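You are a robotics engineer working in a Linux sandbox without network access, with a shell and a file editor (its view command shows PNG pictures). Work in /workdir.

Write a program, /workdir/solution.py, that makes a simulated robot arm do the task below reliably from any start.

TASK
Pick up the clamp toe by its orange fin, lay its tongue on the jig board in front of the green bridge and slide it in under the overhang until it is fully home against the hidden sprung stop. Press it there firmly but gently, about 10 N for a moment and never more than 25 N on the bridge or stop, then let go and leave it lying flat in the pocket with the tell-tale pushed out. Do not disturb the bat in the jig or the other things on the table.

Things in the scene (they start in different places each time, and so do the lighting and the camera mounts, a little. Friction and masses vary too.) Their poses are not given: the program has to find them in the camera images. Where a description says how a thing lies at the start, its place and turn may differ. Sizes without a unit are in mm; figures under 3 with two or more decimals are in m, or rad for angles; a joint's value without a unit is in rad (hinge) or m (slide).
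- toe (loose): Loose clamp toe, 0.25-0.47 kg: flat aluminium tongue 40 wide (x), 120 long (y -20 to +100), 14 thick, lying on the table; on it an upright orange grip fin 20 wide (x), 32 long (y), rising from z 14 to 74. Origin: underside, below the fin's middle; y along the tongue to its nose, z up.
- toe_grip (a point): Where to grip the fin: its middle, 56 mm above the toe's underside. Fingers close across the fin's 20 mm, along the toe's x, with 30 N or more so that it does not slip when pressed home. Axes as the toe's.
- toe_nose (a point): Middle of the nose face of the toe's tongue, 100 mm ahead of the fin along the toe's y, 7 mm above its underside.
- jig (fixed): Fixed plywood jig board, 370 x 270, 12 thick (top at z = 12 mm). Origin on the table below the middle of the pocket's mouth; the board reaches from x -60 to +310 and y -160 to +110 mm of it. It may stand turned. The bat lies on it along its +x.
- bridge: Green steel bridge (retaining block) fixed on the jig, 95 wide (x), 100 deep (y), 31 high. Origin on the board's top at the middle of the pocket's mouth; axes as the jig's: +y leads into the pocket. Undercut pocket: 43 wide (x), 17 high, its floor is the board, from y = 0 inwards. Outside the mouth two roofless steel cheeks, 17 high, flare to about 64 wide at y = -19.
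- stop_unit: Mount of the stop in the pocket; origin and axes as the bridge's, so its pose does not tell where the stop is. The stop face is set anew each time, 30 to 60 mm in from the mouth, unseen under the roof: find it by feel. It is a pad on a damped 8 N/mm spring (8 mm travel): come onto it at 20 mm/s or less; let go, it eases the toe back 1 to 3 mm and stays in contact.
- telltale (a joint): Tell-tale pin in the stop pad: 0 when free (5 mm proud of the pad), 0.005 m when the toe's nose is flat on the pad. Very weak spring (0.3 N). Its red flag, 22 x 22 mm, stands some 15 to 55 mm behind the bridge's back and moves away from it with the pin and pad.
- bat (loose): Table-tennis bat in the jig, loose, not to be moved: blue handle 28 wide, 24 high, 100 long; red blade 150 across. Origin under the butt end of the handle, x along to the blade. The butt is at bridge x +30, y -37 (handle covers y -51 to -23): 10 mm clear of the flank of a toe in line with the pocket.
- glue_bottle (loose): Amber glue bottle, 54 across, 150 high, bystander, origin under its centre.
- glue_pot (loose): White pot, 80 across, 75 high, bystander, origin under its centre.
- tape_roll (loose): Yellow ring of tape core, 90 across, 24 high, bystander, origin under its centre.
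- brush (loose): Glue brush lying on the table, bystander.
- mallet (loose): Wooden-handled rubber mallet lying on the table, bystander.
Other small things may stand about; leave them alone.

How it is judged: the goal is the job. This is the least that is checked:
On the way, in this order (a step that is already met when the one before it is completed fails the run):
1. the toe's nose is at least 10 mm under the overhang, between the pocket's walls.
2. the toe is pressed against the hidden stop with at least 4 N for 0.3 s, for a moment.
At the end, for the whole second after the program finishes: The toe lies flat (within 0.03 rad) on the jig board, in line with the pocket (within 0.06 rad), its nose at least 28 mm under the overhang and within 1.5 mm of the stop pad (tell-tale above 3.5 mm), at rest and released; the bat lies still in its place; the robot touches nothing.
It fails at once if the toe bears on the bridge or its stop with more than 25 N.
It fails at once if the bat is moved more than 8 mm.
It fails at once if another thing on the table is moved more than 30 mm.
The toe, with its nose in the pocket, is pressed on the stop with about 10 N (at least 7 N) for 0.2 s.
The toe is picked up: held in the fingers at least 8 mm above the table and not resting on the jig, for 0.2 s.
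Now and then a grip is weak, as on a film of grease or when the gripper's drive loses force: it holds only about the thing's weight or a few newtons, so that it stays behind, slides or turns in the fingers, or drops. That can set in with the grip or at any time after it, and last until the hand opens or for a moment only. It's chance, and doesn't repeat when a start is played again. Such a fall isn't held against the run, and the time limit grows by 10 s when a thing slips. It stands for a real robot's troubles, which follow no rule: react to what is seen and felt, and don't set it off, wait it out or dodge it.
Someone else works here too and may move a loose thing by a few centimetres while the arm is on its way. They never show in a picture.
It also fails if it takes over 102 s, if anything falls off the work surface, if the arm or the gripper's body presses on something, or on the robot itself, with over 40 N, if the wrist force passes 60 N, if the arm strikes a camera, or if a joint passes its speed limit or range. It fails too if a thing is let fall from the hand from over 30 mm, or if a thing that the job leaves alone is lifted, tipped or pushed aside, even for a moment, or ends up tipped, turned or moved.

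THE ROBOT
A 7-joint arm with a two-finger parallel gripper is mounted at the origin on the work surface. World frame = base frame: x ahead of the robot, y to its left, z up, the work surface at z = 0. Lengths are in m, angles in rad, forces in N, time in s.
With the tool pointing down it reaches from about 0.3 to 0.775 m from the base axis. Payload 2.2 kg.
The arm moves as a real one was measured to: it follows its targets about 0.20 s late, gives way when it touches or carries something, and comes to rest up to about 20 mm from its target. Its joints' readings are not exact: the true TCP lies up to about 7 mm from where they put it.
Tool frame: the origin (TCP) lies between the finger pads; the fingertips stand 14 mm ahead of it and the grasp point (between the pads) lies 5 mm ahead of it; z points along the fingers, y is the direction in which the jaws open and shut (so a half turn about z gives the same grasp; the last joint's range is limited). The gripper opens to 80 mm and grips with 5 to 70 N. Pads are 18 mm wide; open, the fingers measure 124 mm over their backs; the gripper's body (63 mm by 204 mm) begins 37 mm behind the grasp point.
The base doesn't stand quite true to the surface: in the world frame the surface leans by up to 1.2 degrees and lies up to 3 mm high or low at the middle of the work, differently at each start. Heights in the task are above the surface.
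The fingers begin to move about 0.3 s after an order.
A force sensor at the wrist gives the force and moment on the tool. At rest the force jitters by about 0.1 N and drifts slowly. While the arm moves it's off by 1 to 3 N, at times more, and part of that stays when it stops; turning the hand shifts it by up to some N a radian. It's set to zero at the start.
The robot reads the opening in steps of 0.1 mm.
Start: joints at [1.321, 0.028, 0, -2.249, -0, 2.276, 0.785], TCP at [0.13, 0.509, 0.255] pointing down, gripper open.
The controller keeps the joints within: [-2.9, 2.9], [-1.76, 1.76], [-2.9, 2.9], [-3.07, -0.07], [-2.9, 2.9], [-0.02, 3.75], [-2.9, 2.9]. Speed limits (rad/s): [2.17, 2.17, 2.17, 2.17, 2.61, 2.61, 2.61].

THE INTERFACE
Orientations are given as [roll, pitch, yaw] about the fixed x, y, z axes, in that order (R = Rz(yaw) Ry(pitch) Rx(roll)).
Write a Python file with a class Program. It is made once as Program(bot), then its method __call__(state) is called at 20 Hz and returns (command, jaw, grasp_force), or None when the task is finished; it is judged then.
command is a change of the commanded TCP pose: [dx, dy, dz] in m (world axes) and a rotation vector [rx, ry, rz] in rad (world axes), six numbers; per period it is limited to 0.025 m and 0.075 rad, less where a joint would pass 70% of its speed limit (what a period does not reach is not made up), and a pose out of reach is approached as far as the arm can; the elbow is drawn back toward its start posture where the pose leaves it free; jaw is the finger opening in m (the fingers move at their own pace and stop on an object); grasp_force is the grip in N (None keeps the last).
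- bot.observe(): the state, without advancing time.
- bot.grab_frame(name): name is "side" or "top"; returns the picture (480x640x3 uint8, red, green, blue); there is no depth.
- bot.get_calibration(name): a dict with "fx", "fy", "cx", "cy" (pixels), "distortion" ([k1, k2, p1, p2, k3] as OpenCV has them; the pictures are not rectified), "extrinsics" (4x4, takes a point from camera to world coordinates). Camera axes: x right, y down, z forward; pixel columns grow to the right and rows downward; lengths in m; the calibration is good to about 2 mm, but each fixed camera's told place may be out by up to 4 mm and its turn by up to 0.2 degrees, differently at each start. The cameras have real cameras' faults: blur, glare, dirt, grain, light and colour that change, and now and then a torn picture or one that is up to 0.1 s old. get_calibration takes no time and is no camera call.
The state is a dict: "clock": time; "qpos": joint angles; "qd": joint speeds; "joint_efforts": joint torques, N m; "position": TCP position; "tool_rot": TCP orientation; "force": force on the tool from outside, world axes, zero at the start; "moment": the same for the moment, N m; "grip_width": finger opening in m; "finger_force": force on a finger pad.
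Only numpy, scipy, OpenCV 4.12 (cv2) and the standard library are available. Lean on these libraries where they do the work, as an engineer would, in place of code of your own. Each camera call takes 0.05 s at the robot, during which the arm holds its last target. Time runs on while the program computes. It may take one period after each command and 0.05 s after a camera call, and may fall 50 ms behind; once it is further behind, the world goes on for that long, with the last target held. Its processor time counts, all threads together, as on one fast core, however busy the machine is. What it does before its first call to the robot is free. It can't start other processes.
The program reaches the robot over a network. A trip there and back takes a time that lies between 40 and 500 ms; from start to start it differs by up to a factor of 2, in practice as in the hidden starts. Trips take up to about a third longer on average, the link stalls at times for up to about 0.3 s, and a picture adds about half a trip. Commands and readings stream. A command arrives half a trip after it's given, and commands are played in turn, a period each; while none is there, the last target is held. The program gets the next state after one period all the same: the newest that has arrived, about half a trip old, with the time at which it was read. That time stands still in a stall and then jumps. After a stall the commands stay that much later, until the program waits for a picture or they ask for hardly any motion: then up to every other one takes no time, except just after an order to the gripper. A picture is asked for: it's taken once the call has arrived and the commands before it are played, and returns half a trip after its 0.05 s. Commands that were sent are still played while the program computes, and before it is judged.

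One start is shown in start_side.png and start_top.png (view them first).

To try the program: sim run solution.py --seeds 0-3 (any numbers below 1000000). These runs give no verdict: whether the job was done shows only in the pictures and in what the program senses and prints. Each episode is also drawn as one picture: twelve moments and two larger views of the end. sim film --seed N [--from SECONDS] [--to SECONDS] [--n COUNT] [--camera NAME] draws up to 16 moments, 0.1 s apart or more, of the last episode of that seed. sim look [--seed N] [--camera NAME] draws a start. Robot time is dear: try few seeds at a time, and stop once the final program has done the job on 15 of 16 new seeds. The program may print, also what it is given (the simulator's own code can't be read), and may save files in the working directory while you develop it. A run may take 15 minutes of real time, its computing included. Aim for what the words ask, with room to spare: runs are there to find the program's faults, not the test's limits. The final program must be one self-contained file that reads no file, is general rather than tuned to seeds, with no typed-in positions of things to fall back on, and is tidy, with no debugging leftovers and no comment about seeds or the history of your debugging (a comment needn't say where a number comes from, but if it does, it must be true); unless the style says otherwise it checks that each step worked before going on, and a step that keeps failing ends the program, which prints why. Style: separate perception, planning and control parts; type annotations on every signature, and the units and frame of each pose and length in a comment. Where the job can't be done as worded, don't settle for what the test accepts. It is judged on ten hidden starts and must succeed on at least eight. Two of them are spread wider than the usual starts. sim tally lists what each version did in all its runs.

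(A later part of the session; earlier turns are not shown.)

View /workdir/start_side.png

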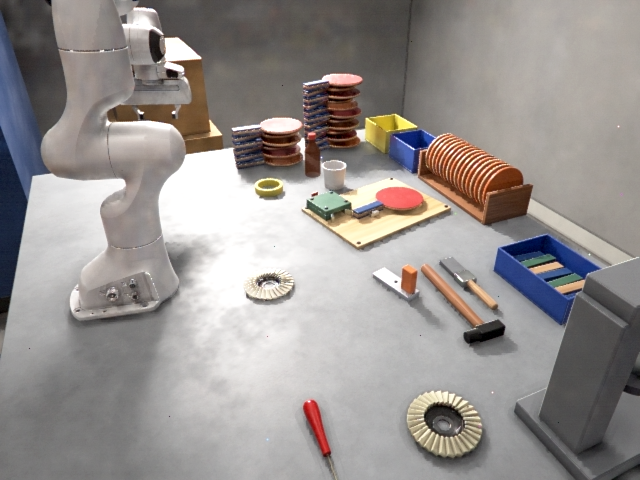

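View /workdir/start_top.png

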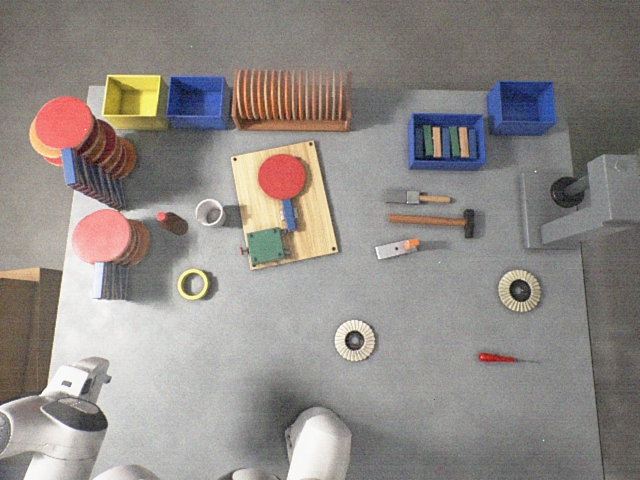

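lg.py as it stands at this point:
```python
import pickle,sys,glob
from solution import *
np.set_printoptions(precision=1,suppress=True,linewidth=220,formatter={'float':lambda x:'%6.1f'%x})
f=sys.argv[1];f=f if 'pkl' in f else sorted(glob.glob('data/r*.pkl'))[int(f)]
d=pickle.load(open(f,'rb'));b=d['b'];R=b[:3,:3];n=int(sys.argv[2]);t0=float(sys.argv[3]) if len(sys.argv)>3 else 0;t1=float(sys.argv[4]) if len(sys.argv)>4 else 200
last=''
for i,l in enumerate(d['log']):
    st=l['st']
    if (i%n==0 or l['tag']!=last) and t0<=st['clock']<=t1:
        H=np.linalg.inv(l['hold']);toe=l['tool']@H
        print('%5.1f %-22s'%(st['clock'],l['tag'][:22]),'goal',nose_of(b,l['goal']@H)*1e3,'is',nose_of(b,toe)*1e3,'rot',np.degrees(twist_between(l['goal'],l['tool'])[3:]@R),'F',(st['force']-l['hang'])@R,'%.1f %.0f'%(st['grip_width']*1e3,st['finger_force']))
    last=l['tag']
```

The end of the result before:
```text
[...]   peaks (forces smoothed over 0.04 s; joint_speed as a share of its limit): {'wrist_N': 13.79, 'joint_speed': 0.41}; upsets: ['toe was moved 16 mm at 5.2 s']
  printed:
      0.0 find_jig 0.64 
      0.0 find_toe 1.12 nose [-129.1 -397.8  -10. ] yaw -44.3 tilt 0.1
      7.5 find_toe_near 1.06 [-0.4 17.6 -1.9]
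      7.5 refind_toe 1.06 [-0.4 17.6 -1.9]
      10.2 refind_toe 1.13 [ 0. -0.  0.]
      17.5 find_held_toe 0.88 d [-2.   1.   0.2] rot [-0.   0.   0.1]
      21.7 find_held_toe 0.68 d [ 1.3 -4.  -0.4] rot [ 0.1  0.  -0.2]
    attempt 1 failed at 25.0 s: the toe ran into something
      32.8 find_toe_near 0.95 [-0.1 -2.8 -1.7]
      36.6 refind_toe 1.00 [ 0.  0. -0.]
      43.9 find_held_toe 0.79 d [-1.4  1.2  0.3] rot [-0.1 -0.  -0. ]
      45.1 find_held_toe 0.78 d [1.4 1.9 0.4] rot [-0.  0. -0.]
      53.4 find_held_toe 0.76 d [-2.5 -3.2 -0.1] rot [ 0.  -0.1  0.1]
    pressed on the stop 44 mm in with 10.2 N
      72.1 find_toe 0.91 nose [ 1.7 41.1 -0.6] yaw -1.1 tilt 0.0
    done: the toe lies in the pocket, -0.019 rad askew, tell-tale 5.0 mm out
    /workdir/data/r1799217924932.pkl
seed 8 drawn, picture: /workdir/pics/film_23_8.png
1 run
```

```bash
cd /workdir; python3 lg.py -1 6 23 34; python3 lg.py -2 8 17 27; python3 lg.py -2 10 39 67; sim film --seed 8 --from 22 --to 34 --n 8
```

```text
 23.1 carry/bring_nose/move  goal [  -0.8 -171.5   20.8] is [  -2.6 -190.3   20.3] rot [  -0.6    0.5    0.4] F [   0.1   -0.5    1.2] 19.7 60
 23.4 carry/bring_nose/move  goal [  -0.9 -161.0   20.2] is [  -1.6 -188.1   20.2] rot [  -0.5    0.5    0.2] F [   0.1   -1.0    0.5] 19.7 60
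 23.7 carry/bring_nose/move  goal [  -1.0 -150.5   19.7] is [  -1.6 -176.6   19.7] rot [  -0.4    0.6    0.6] F [   0.3   -0.4    1.1] 19.7 60
 24.0 carry/bring_nose/move  goal [  -1.1 -140.1   19.1] is [  -1.8 -165.8   19.3] rot [  -0.4    0.6    0.6] F [  -0.4   -1.3    1.1] 19.7 60
 24.3 carry/bring_nose/move  goal [  -1.2 -129.6   18.6] is [  -1.9 -155.4   18.9] rot [  -0.4    0.5    0.6] F [   0.6   -1.1    1.1] 19.7 60
 24.6 carry/bring_nose/move  goal [  -1.3 -119.1   18.0] is [  -1.8 -145.9   18.6] rot [  -0.4    0.4    0.6] F [   0.0   -3.4    1.5] 19.7 60
 24.9 carry/bring_nose/move  goal [  -1.4 -108.6   17.5] is [  -1.7 -145.0   19.4] rot [  -0.7    0.2    0.2] F [   0.3   -6.1    2.0] 19.7 60
 25.0 recover/set_down/wait/ goal [  -1.6 -144.6   19.6] is [  -1.6 -144.6   19.6] rot [   0.0    0.0    0.0] F [   0.5   -7.3    2.2] 19.7 60
 25.2 recover/set_down/wait/ goal [  -1.6 -144.6   19.6] is [  -1.6 -143.9   19.9] rot [  -0.2   -0.1   -0.2] F [  -0.4  -10.2    2.1] 19.7 60
 25.5 recover/set_down/wait/ goal [  -1.6 -144.6   19.6] is [  -1.3 -142.8   20.8] rot [  -0.5   -0.4   -0.4] F [  -0.5  -12.6    2.7] 19.7 60
 25.7 recover/set_down/wait/ goal [  -1.6 -144.6   19.6] is [  -2.4 -145.0   21.4] rot [  -0.6   -0.3   -0.3] F [  -0.1   -0.8    1.5] 19.7 60
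 26.1 recover/set_down/touch goal [  -1.6 -144.6   19.0] is [  -3.6 -146.8   19.0] rot [  -0.1    0.0   -0.3] F [   0.3   -0.8    1.5] 19.7 60
 26.4 recover/set_down/touch goal [  -1.6 -144.6   15.4] is [  -3.3 -146.3   19.4] rot [   0.1   -0.0   -0.4] F [   0.7   -0.7    1.0] 19.7 60
 26.7 recover/set_down/touch goal [  -1.6 -144.6   11.8] is [  -3.1 -146.2   19.7] rot [   0.2   -0.0   -0.4] F [   0.6   -0.6    1.1] 19.7 60
 27.0 recover/set_down/touch goal [  -1.6 -144.6    8.2] is [  -3.0 -146.1   19.3] rot [   0.3   -0.0   -0.4] F [   0.3   -0.8    1.0] 19.7 60
 27.3 recover/set_down/touch goal [  -1.6 -144.6    6.6] is [  -2.8 -145.9   17.0] rot [   0.3    0.1   -0.4] F [   0.0   -1.1    2.8] 19.7 60
 27.6 recover/set_down/touch goal [  -1.6 -144.6    8.4] is [  -2.1 -146.1   16.5] rot [   0.2    0.0   -0.3] F [  -0.5   -1.6    5.1] 19.7 60
 27.8 recover/set_down/touch goal [  -1.6 -144.6   16.2] is [  -1.8 -146.3   16.2] rot [   0.1   -0.0   -0.3] F [  -0.7   -1.4    6.6] 19.7 60
 27.9 recover/set_down/touch goal [  -1.6 -144.6   16.2] is [  -1.6 -146.4   16.1] rot [   0.0   -0.1   -0.2] F [  -1.0   -1.7    7.3] 19.7 60
 28.1 recover/set_down/wait/ goal [  -1.6 -144.6   16.2] is [  -1.4 -146.4   16.0] rot [  -0.1   -0.1   -0.2] F [  -1.3   -1.7    7.9] 19.7 60
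 28.2 recover/set_down/wait/ goal [  -1.6 -144.6   16.2] is [  -1.4 -146.4   16.0] rot [  -0.1   -0.1   -0.2] F [  -1.4   -1.9    7.6] 19.7 60
 28.5 recover/set_down/move  goal [  -1.6 -144.6   16.1] is [  -1.2 -146.2   16.2] rot [  -0.1   -0.1   -0.1] F [  -1.2   -2.0    6.4] 19.7 60
 28.8 recover/set_down/move  goal [  -1.6 -144.6   11.2] is [  -1.6 -146.1   16.3] rot [  -0.1   -0.0   -0.1] F [   0.3   -2.7    4.1] 20.0 60
 29.1 recover/set_down/move  goal [  -1.5 -144.6    3.7] is [  -1.6 -146.1   16.3] rot [  -0.1   -0.0   -0.1] F [   0.5   -2.5    3.9] 20.0 60
 29.4 recover/set_down/move  goal [  -1.4 -144.6   -3.8] is [  -1.6 -146.1   16.2] rot [  -0.1   -0.0   -0.1] F [   0.3   -3.5    5.0] 20.0 60
 29.7 recover/set_down/move  goal [  -1.4 -144.6  -10.9] is [  -2.1 -149.2   11.8] rot [  -0.2   -0.1   -0.4] F [   0.1   -5.0    6.1] 20.0 60
 29.9 recover/set_down/wait/ goal [  -1.4 -144.6  -12.0] is [  -1.5 -152.8    6.0] rot [  -0.3   -0.0   -0.7] F [  -0.5   -6.0    6.3] 20.0 60
 30.0 recover/set_down/wait/ goal [  -1.4 -144.6  -12.0] is [  -1.5 -153.4    4.8] rot [  -0.4   -0.0   -0.7] F [  -0.6   -6.8    6.4] 20.0 60
 30.3 recover/set_down/wait/ goal [  -1.4 -144.6  -12.0] is [  -1.3 -156.8   -2.8] rot [  -0.5   -0.1   -1.0] F [  -1.4   -7.7    6.8] 20.0 60
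 30.6 recover/set_down/wait/ goal [  -1.4 -144.6  -12.0] is [  -1.2 -158.6   -9.4] rot [  -0.5   -0.1   -1.1] F [  -0.1   -8.4    5.9] 20.0 60
 30.8 recover/let_go/until   goal [  -1.4 -144.6  -12.0] is [  -1.2 -158.9  -10.9] rot [  -0.5   -0.0   -1.1] F [  -0.2   -9.0    5.8] 20.0 60
 30.9 recover/let_go/until   goal [  -1.4 -144.6  -12.0] is [  -1.1 -158.9  -11.0] rot [  -0.5   -0.0   -1.1] F [  -0.7   -9.2    6.1] 20.0 60
 31.2 recover/let_go/until   goal [  -1.4 -144.6  -12.0] is [  -1.0 -158.7  -11.0] rot [  -0.5   -0.1   -1.1] F [  -0.7  -10.0    6.2] 20.0 60
 31.5 recover/let_go/until   goal [  -1.4 -144.6  -12.0] is [  -0.7 -157.7  -10.9] rot [  -0.6   -0.1   -1.0] F [  -1.3  -11.0    6.7] 19.7 60
 31.8 recover/let_go/until   goal [  -1.4 -144.6  -12.0] is [  -1.8 -148.0  -12.2] rot [  -0.2    0.1   -0.2] F [   0.7   -0.7    3.4] 29.0 60
 31.9 recover/let_go/rise/mo goal [  -2.4 -137.6  -13.1] is [  -2.4 -137.6  -13.2] rot [   0.0    0.0    0.0] F [   0.7   -0.3    3.4] 38.6 60
 32.1 recover/let_go/rise/mo goal [  -2.5 -137.6   -6.2] is [  -2.5 -131.4  -13.7] rot [   0.1    0.1    0.4] F [   0.3   -0.4    3.8] 58.6 60
 32.4 recover/let_go/rise/mo goal [  -2.7 -137.5   28.7] is [  -2.3 -131.3  -13.6] rot [   0.2    0.1    0.3] F [   0.3   -0.5    4.1] 79.7 60
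 32.7 recover/let_go/rise/mo goal [  -2.9 -137.5   48.2] is [  -2.2 -128.8  -13.7] rot [   0.2    0.1    0.5] F [   0.6   -1.0    4.8] 80.0 60
 32.8 grip/move              goal [  -3.0 -134.3   47.7] is [  -2.1 -122.5  -13.8] rot [   0.3    0.1    0.8] F [   0.5   -1.0    3.4] 80.0 60
 33.9 grip/move              goal [  -3.1 -136.0   47.8] is [  -2.6 -124.4   48.8] rot [   0.4    0.2    0.4] F [   0.6   -0.9    4.0] 80.0 60
 17.3 carry/bring_nose/move  goal [ 104.4 -424.3   22.0] is [ 153.2 -534.4   19.2] rot [   0.3   -0.0   -8.0] F [   0.3   -1.3    0.2] 19.7 60
 17.7 carry/bring_nose/move  goal [  78.7 -365.5   22.0] is [ 133.6 -477.9   18.5] rot [   0.4    0.1   -8.1] F [   0.2   -0.9   -0.4] 19.7 60
 18.0 recover/set_down/wait/ goal [  59.5 -321.8   22.0] is [ 110.0 -426.1   19.8] rot [   0.5    0.3   -7.2] F [   1.3   -0.0    1.2] 20.0 5
 18.1 recover/set_down/wait/ goal [  59.5 -321.8   22.0] is [ 105.8 -417.6   19.9] rot [   0.5    0.3   -6.5] F [   0.6   -0.1    0.3] 20.0 5
 18.5 recover/set_down/wait/ goal [  59.5 -321.8   22.0] is [  80.3 -362.9   20.6] rot [   0.3    0.5   -2.4] F [  -1.2    0.4    0.1] 20.0 5
 18.9 recover/set_down/wait/ goal [  59.5 -321.8   22.0] is [  61.2 -319.1   22.2] rot [   0.1    0.6    0.1] F [   0.6    0.9    0.7] 20.0 5
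 19.1 recover/set_down/touch goal [  59.5 -321.8   21.4] is [  59.9 -318.5   23.6] rot [  -0.0    0.4    0.1] F [   0.1   -0.5   -0.4] 19.7 60
 19.2 recover/set_down/touch goal [  59.5 -321.8   19.6] is [  59.9 -318.7   23.5] rot [  -0.0    0.4    0.1] F [  -0.0   -0.4   -0.3] 19.7 60
 19.6 recover/set_down/touch goal [  59.5 -321.8   14.8] is [  59.6 -320.2   23.2] rot [  -0.1    0.3   -0.1] F [  -0.5    0.1   -0.4] 19.7 60
 20.1 recover/set_down/touch goal [  59.5 -321.8   10.0] is [  59.4 -321.9   21.1] rot [  -0.2    0.2   -0.3] F [   0.0   -0.0    0.2] 19.7 60
 20.4 recover/set_down/touch goal [  59.5 -321.8    5.2] is [  58.5 -322.6   15.5] rot [  -0.3    0.2   -0.3] F [  -0.3   -0.3   -0.0] 19.7 60
 20.8 recover/set_down/touch goal [  59.5 -321.8    2.4] is [  58.7 -323.2   12.6] rot [  -0.4    0.1   -0.3] F [  -0.6    0.2    2.6] 19.7 60
 21.2 recover/set_down/touch goal [  59.5 -321.8   12.7] is [  59.5 -323.7   11.9] rot [  -0.5   -0.1   -0.3] F [  -1.5   -0.1    5.8] 19.7 60
 21.5 recover/set_down/wait/ goal [  59.5 -321.8   12.7] is [  59.9 -324.1   11.5] rot [  -0.6   -0.2   -0.3] F [  -2.0   -0.1    7.6] 19.7 60
 21.7 recover/set_down/wait/ goal [  59.5 -321.8   12.7] is [  59.9 -324.1   11.5] rot [  -0.6   -0.2   -0.3] F [  -1.5    0.8    6.6] 19.7 60
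 21.9 recover/set_down/move  goal [  59.5 -321.8   12.7] is [  59.5 -323.9   12.0] rot [  -0.3   -0.2   -0.1] F [   0.5    0.7    3.8] 19.7 60
 22.0 recover/set_down/move  goal [  59.5 -321.8   12.0] is [  59.1 -323.7   12.4] rot [  -0.1   -0.2   -0.1] F [   0.6   -0.6    3.3] 19.7 60
 22.4 recover/set_down/move  goal [  59.4 -321.9    2.7] is [  57.2 -323.0   12.2] rot [   0.1    0.1    0.0] F [   0.4   -0.4    1.9] 20.0 5
 22.9 recover/set_down/move  goal [  59.4 -322.1   -7.3] is [  56.5 -322.7   11.3] rot [   0.3    0.2    0.0] F [  -0.1    0.0    2.1] 20.0 5
 23.2 recover/set_down/wait/ goal [  59.3 -322.2  -12.3] is [  55.2 -322.5    1.4] rot [   0.3    0.5   -0.0] F [  -0.3   -0.2    2.0] 20.0 5
 23.6 recover/set_down/wait/ goal [  59.3 -322.2  -12.3] is [  56.2 -322.6   -7.4] rot [   0.2    0.4    0.1] F [  -0.5   -0.4    3.3] 20.0 5
 24.0 recover/let_go/until   goal [  59.3 -322.2  -12.3] is [  57.5 -322.8   -7.8] rot [   0.0    0.1    0.2] F [  -1.7   -0.1    6.7] 20.1 5
 24.4 recover/let_go/until   goal [  59.3 -322.2  -12.3] is [  57.9 -322.9   -7.9] rot [  -0.0    0.1    0.2] F [  -1.9   -0.0    6.9] 20.1 5
 24.9 recover/let_go/until   goal [  59.3 -322.2  -12.3] is [  58.3 -322.9   -7.8] rot [  -0.0    0.0    0.2] F [  -2.0    0.0    7.7] 19.7 60
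 25.1 recover/let_go/rise/mo goal [  57.8 -322.1  -11.0] is [  57.8 -322.1  -11.1] rot [   0.0    0.0    0.0] F [  -0.3   -0.3    3.3] 37.8 0
 25.2 recover/let_go/rise/mo goal [  57.8 -322.1   -7.4] is [  57.9 -322.1  -12.5] rot [   0.0    0.1    0.0] F [  -0.1   -0.1    3.8] 51.1 0
 25.6 recover/let_go/rise/mo goal [  58.0 -321.3   37.3] is [  58.4 -322.4  -12.7] rot [   0.0    0.1    0.0] F [  -0.1   -0.2    4.1] 79.8 0
 26.1 recover/let_go/rise/mo goal [  58.1 -321.0   56.8] is [  59.6 -322.9   -6.6] rot [  -0.0    0.0    0.1] F [  -0.3   -0.1    2.8] 80.0 0
 26.1 grip/move              goal [  58.1 -320.9   55.6] is [  59.8 -322.9   -6.5] rot [  -0.0    0.0    0.1] F [  -0.1   -0.3    2.9] 80.0 0
 39.4 carry/bring_nose/settl goal [  -2.0 -185.0   22.0] is [  -2.1 -182.7   23.6] rot [  -0.1    0.4    0.1] F [  -0.6    0.6   -0.1] 19.7 60
 39.6 carry/bring_nose/move  goal [  -2.4 -185.6   21.9] is [  -2.8 -183.4   23.8] rot [  -0.1    0.3    0.1] F [  -0.2    0.1   -0.3] 19.7 60
 40.7 carry/bring_nose/move  goal [  -2.4 -180.4   21.6] is [  -2.9 -184.4   23.3] rot [  -0.1    0.1   -0.0] F [  -0.0    0.2   -0.1] 19.7 60
 41.2 carry/bring_nose/move  goal [  -2.3 -162.9   20.7] is [  -2.9 -184.3   23.3] rot [  -0.1    0.1   -0.0] F [   0.2   -0.2    0.0] 19.7 60
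 41.7 carry/bring_nose/move  goal [  -2.3 -145.5   19.7] is [  -3.7 -172.3   22.9] rot [  -0.1    0.1    0.4] F [   0.1   -0.1   -0.5] 19.7 60
 42.2 carry/bring_nose/move  goal [  -2.2 -128.0   18.7] is [  -4.4 -155.2   20.3] rot [  -0.1    0.1    0.3] F [  -0.1   -0.5    0.1] 19.7 60
 42.7 carry/bring_nose/move  goal [  -2.2 -110.5   17.8] is [  -5.3 -138.4   19.3] rot [  -0.1    0.1    0.1] F [  -0.4    0.7    0.2] 19.7 60
 43.2 carry/bring_nose/move  goal [  -2.1  -93.0   16.8] is [  -4.6 -121.4   18.7] rot [  -0.0    0.0    0.1] F [   0.3    0.3   -0.9] 19.7 60
 43.7 carry/bring_nose/move  goal [  -2.1  -75.6   15.8] is [  -2.8 -103.1   17.4] rot [   0.0   -0.0    0.0] F [   0.4    0.5    0.0] 19.7 60
 44.2 carry/bring_nose/move  goal [  -2.0  -58.1   14.9] is [  -2.3  -91.6   16.8] rot [   0.0   -0.1    0.0] F [  -0.1   -0.6   -0.9] 19.7 60
 44.7 carry/bring_nose/move  goal [  -2.0  -42.5   14.0] is [  -2.4  -72.6   15.8] rot [   0.1   -0.1    0.1] F [   0.4   -0.1   -0.4] 19.7 60
 44.9 carry/bring_nose/settl goal [  -2.0  -42.0   14.0] is [  -2.4  -65.6   15.5] rot [   0.1   -0.2    0.1] F [  -0.7   -0.4   -0.6] 19.7 60
 45.2 carry/bring_nose/settl goal [  -2.0  -42.0   14.0] is [  -2.3  -56.6   15.0] rot [   0.2   -0.2    0.1] F [   0.2    0.1   -0.5] 19.7 60
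 45.7 carry/bring_nose/settl goal [  -2.0  -42.0   14.0] is [  -3.0  -40.7   14.1] rot [   0.2   -0.0    0.1] F [   0.1    0.3   -0.6] 19.7 60
 46.0 lay_down/touch_down    goal [  -2.0  -42.0   13.4] is [  -2.6  -41.3   13.8] rot [   0.1   -0.0    0.0] F [  -0.1   -0.0   -0.1] 19.7 60
 46.2 lay_down/touch_down    goal [  -2.0  -42.0   11.0] is [  -2.6  -41.4   13.7] rot [   0.1   -0.0    0.0] F [  -0.2   -0.2   -0.3] 19.7 60
 46.7 lay_down/touch_down    goal [  -2.0  -42.0    5.0] is [  -2.7  -41.6   13.5] rot [  -0.0   -0.1    0.1] F [  -0.2   -0.4   -0.5] 19.7 60
 47.2 lay_down/touch_down    goal [  -2.0  -42.0   -1.0] is [  -2.9  -43.1   10.5] rot [  -0.1    0.1   -0.0] F [  -0.0   -0.1    0.3] 19.7 60
 47.7 lay_down/touch_down    goal [  -2.0  -42.0   -7.0] is [  -2.2  -44.4    4.3] rot [  -0.2    0.1   -0.2] F [   0.5    0.2   -0.1] 19.7 60
 48.2 lay_down/touch_down    goal [  -2.0  -42.0  -11.0] is [  -1.3  -44.1    0.5] rot [  -0.1   -0.1   -0.2] F [  -1.0   -0.2    2.4] 19.7 60
 48.7 lay_down/touch_down    goal [  -2.0  -42.0   -8.4] is [   0.0  -44.0   -0.5] rot [  -0.1   -0.4   -0.2] F [  -1.8   -1.2    7.0] 19.7 60
 49.0 lay_down/touch_down/wa goal [  -2.0  -42.0   -0.8] is [   0.6  -43.9   -0.9] rot [  -0.0   -0.6   -0.2] F [  -2.0   -1.5    9.1] 19.7 60
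 49.2 lay_down/touch_down/wa goal [  -2.0  -42.0   -0.8] is [   0.8  -43.6   -0.6] rot [  -0.0   -0.6   -0.1] F [  -1.5   -1.3    7.8] 19.7 60
 49.3 slide_home/move        goal [  -3.0  -42.2   -0.2] is [  -0.3  -43.7   -0.0] rot [  -0.0   -0.6   -0.1] F [  -1.4   -1.5    7.5] 19.7 60
 50.6 slide_home             goal [  -2.7  -41.5   -0.8] is [  -1.1  -43.8    0.3] rot [  -0.1   -0.4   -0.2] F [   0.9    0.2    4.1] 19.7 60
 50.7 slide_home             goal [  -2.1  -40.2   -1.7] is [  -1.1  -43.8    0.3] rot [  -0.1   -0.4   -0.2] F [   1.0    0.2    4.1] 19.7 60
 51.2 slide_home             goal [  -0.4  -33.7   -2.6] is [  -1.2  -43.8    0.4] rot [  -0.1   -0.4   -0.2] F [   1.2   -0.9    4.6] 19.7 60
 51.7 slide_home             goal [  -0.1  -27.2   -0.9] is [  -0.6  -38.6   -0.0] rot [  -0.1   -0.4    0.3] F [  -0.2   -1.9    7.0] 19.7 60
 52.2 slide_home             goal [  -0.0  -20.7   -0.5] is [  -0.3  -32.8    0.3] rot [  -0.2   -0.2    0.3] F [   0.0   -1.7    5.1] 19.7 60
 52.7 slide_home             goal [  -0.0  -14.2   -0.5] is [  -1.7  -25.8    0.8] rot [  -0.2   -0.0    0.3] F [   0.1   -0.7    3.3] 19.7 60
 53.2 slide_home             goal [  -0.0   -7.7   -0.6] is [  -1.3  -19.9    0.4] rot [  -0.2   -0.0    0.3] F [  -0.7   -1.2    5.3] 19.7 60
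 53.7 slide_home             goal [  -0.0   -1.2   -0.3] is [  -0.6  -13.0    0.5] rot [  -0.2   -0.1    0.2] F [  -0.6   -1.9    5.7] 19.7 60
 54.2 slide_home             goal [  -0.0    5.3   -0.1] is [  -0.3   -6.5    0.5] rot [  -0.2   -0.1    0.2] F [  -0.1   -1.3    5.5] 19.7 60
 54.7 slide_home             goal [  -0.0   11.8   -0.1] is [  -0.4    0.1    0.6] rot [  -0.2   -0.0    0.2] F [   0.3   -1.9    4.8] 19.7 60
 55.2 slide_home             goal [  -0.0   18.3   -0.1] is [  -0.4    5.6    0.6] rot [  -0.2   -0.0    0.1] F [   0.1   -1.8    4.9] 19.7 60
 55.7 slide_home             goal [  -0.0   24.8   -0.1] is [  -0.4   11.9    0.6] rot [  -0.1   -0.0    0.1] F [   0.3   -1.5    5.1] 19.7 60
 56.2 slide_home             goal [  -0.0   31.3   -0.1] is [  -0.4   18.6    0.7] rot [  -0.1   -0.0    0.1] F [  -0.2   -2.0    5.2] 19.7 60
 56.7 slide_home             goal [  -0.0   37.8   -0.1] is [  -0.4   24.9    0.7] rot [  -0.1   -0.0    0.1] F [  -0.0   -1.8    5.5] 19.7 60
 57.2 slide_home             goal [  -0.0   44.3   -0.1] is [  -0.5   31.3    0.7] rot [  -0.1   -0.0    0.1] F [  -0.0   -2.2    5.6] 19.7 60
 57.7 slide_home             goal [  -0.0   50.8   -0.0] is [  -0.5   37.5    0.7] rot [  -0.1   -0.0    0.1] F [   0.1   -1.2    4.9] 19.7 60
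 58.2 slide_home             goal [  -0.0   57.3   -0.0] is [  -0.5   44.4    0.8] rot [  -0.1   -0.0    0.1] F [  -0.7   -1.5    5.3] 19.7 60
 58.7 slide_home             goal [  -0.0   63.8   -0.0] is [  -0.5   50.0    0.8] rot [  -0.1   -0.0    0.1] F [   0.2   -2.2    5.1] 19.7 60
 59.2 slide_home             goal [  -0.0   70.3    0.1] is [  -0.5   56.4    0.8] rot [  -0.1   -0.0    0.1] F [   0.0   -2.1    5.4] 19.7 60
 59.7 slide_home             goal [  -0.0   76.8    1.1] is [  -0.4   58.5    0.7] rot [  -0.3    0.2   -0.0] F [  -0.6   -5.1    7.4] 19.7 60
 60.2 slide_home             goal [  -0.0   79.9    3.1] is [  -0.4   58.9    0.8] rot [  -0.6    0.4   -0.2] F [  -1.4   -8.5    9.1] 19.7 60
 60.7 slide_home             goal [  -0.4   80.6    5.6] is [  -0.3   59.2    0.9] rot [  -0.8    0.6   -0.3] F [  -2.2  -11.3   10.5] 19.7 60
 61.2 slide_home             goal [  -0.6   82.6    6.8] is [  -0.3   59.7    1.7] rot [  -0.9    0.7   -0.4] F [  -0.7  -10.5    6.4] 19.7 60
 61.7 slide_home             goal [  -0.6   84.8    6.8] is [  -0.3   59.9    2.1] rot [  -0.9    0.7   -0.4] F [  -0.1  -10.0    4.8] 19.7 60
 62.2 slide_home             goal [  -0.6   85.0    6.9] is [  -0.2   60.1    2.2] rot [  -0.9    0.7   -0.5] F [  -0.6  -12.1    6.1] 19.7 60
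 62.7 slide_home             goal [  -0.6   84.6    7.5] is [  -0.3   60.2    2.2] rot [  -0.9    0.7   -0.5] F [  -0.3  -12.7    6.1] 19.7 60
 63.2 slide_home             goal [  -0.6   78.1    7.8] is [  -0.3   60.2    2.1] rot [  -0.8    0.6   -0.5] F [  -0.3  -12.4    6.1] 19.7 60
 63.7 slide_home             goal [  -0.6   72.0    7.8] is [  -0.3   60.3    2.4] rot [  -0.6    0.5   -0.5] F [   0.6  -10.1    4.1] 19.7 60
 64.2 slide_home             goal [  -0.6   69.8    7.3] is [  -0.3   60.1    2.5] rot [  -0.2    0.2   -0.4] F [   1.2   -6.8    1.9] 19.7 60
 64.7 slide_home             goal [  -0.6   69.8    5.5] is [  -0.3   59.6    2.4] rot [   0.1   -0.0   -0.3] F [   1.0   -4.2    0.7] 19.7 60
 64.7 let_go/until           goal [  -0.6   69.8    5.5] is [  -0.4   59.6    2.4] rot [   0.1   -0.1   -0.3] F [   1.0   -4.0    0.6] 19.7 60
 65.2 let_go/until           goal [  -0.6   69.8    5.5] is [  -0.4   59.5    2.4] rot [   0.2   -0.2   -0.2] F [   1.2   -3.7    0.6] 19.7 60
 65.7 let_go/until           goal [  -0.6   69.8    5.5] is [  -0.3   59.3    1.9] rot [   0.2   -0.2   -0.1] F [   0.1   -4.8    2.9] 19.7 60
 66.0 let_go/rise/move       goal [  -1.1   63.3    3.0] is [  -1.1   63.3    2.9] rot [   0.0    0.0    0.0] F [  -0.3    0.1    3.6] 37.8 0
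 66.2 let_go/rise/move       goal [  -1.0   63.5   14.3] is [  -1.3   63.8    3.1] rot [   0.0   -0.0    0.1] F [  -0.2   -0.1    3.3] 57.0 0
 66.7 let_go/rise/move       goal [  -0.7   64.5   77.7] is [  -1.4   63.8    3.0] rot [   0.0   -0.0    0.1] F [  -0.3   -0.2    3.3] 80.0 0
picture: /workdir/pics/part_0_8.png
```

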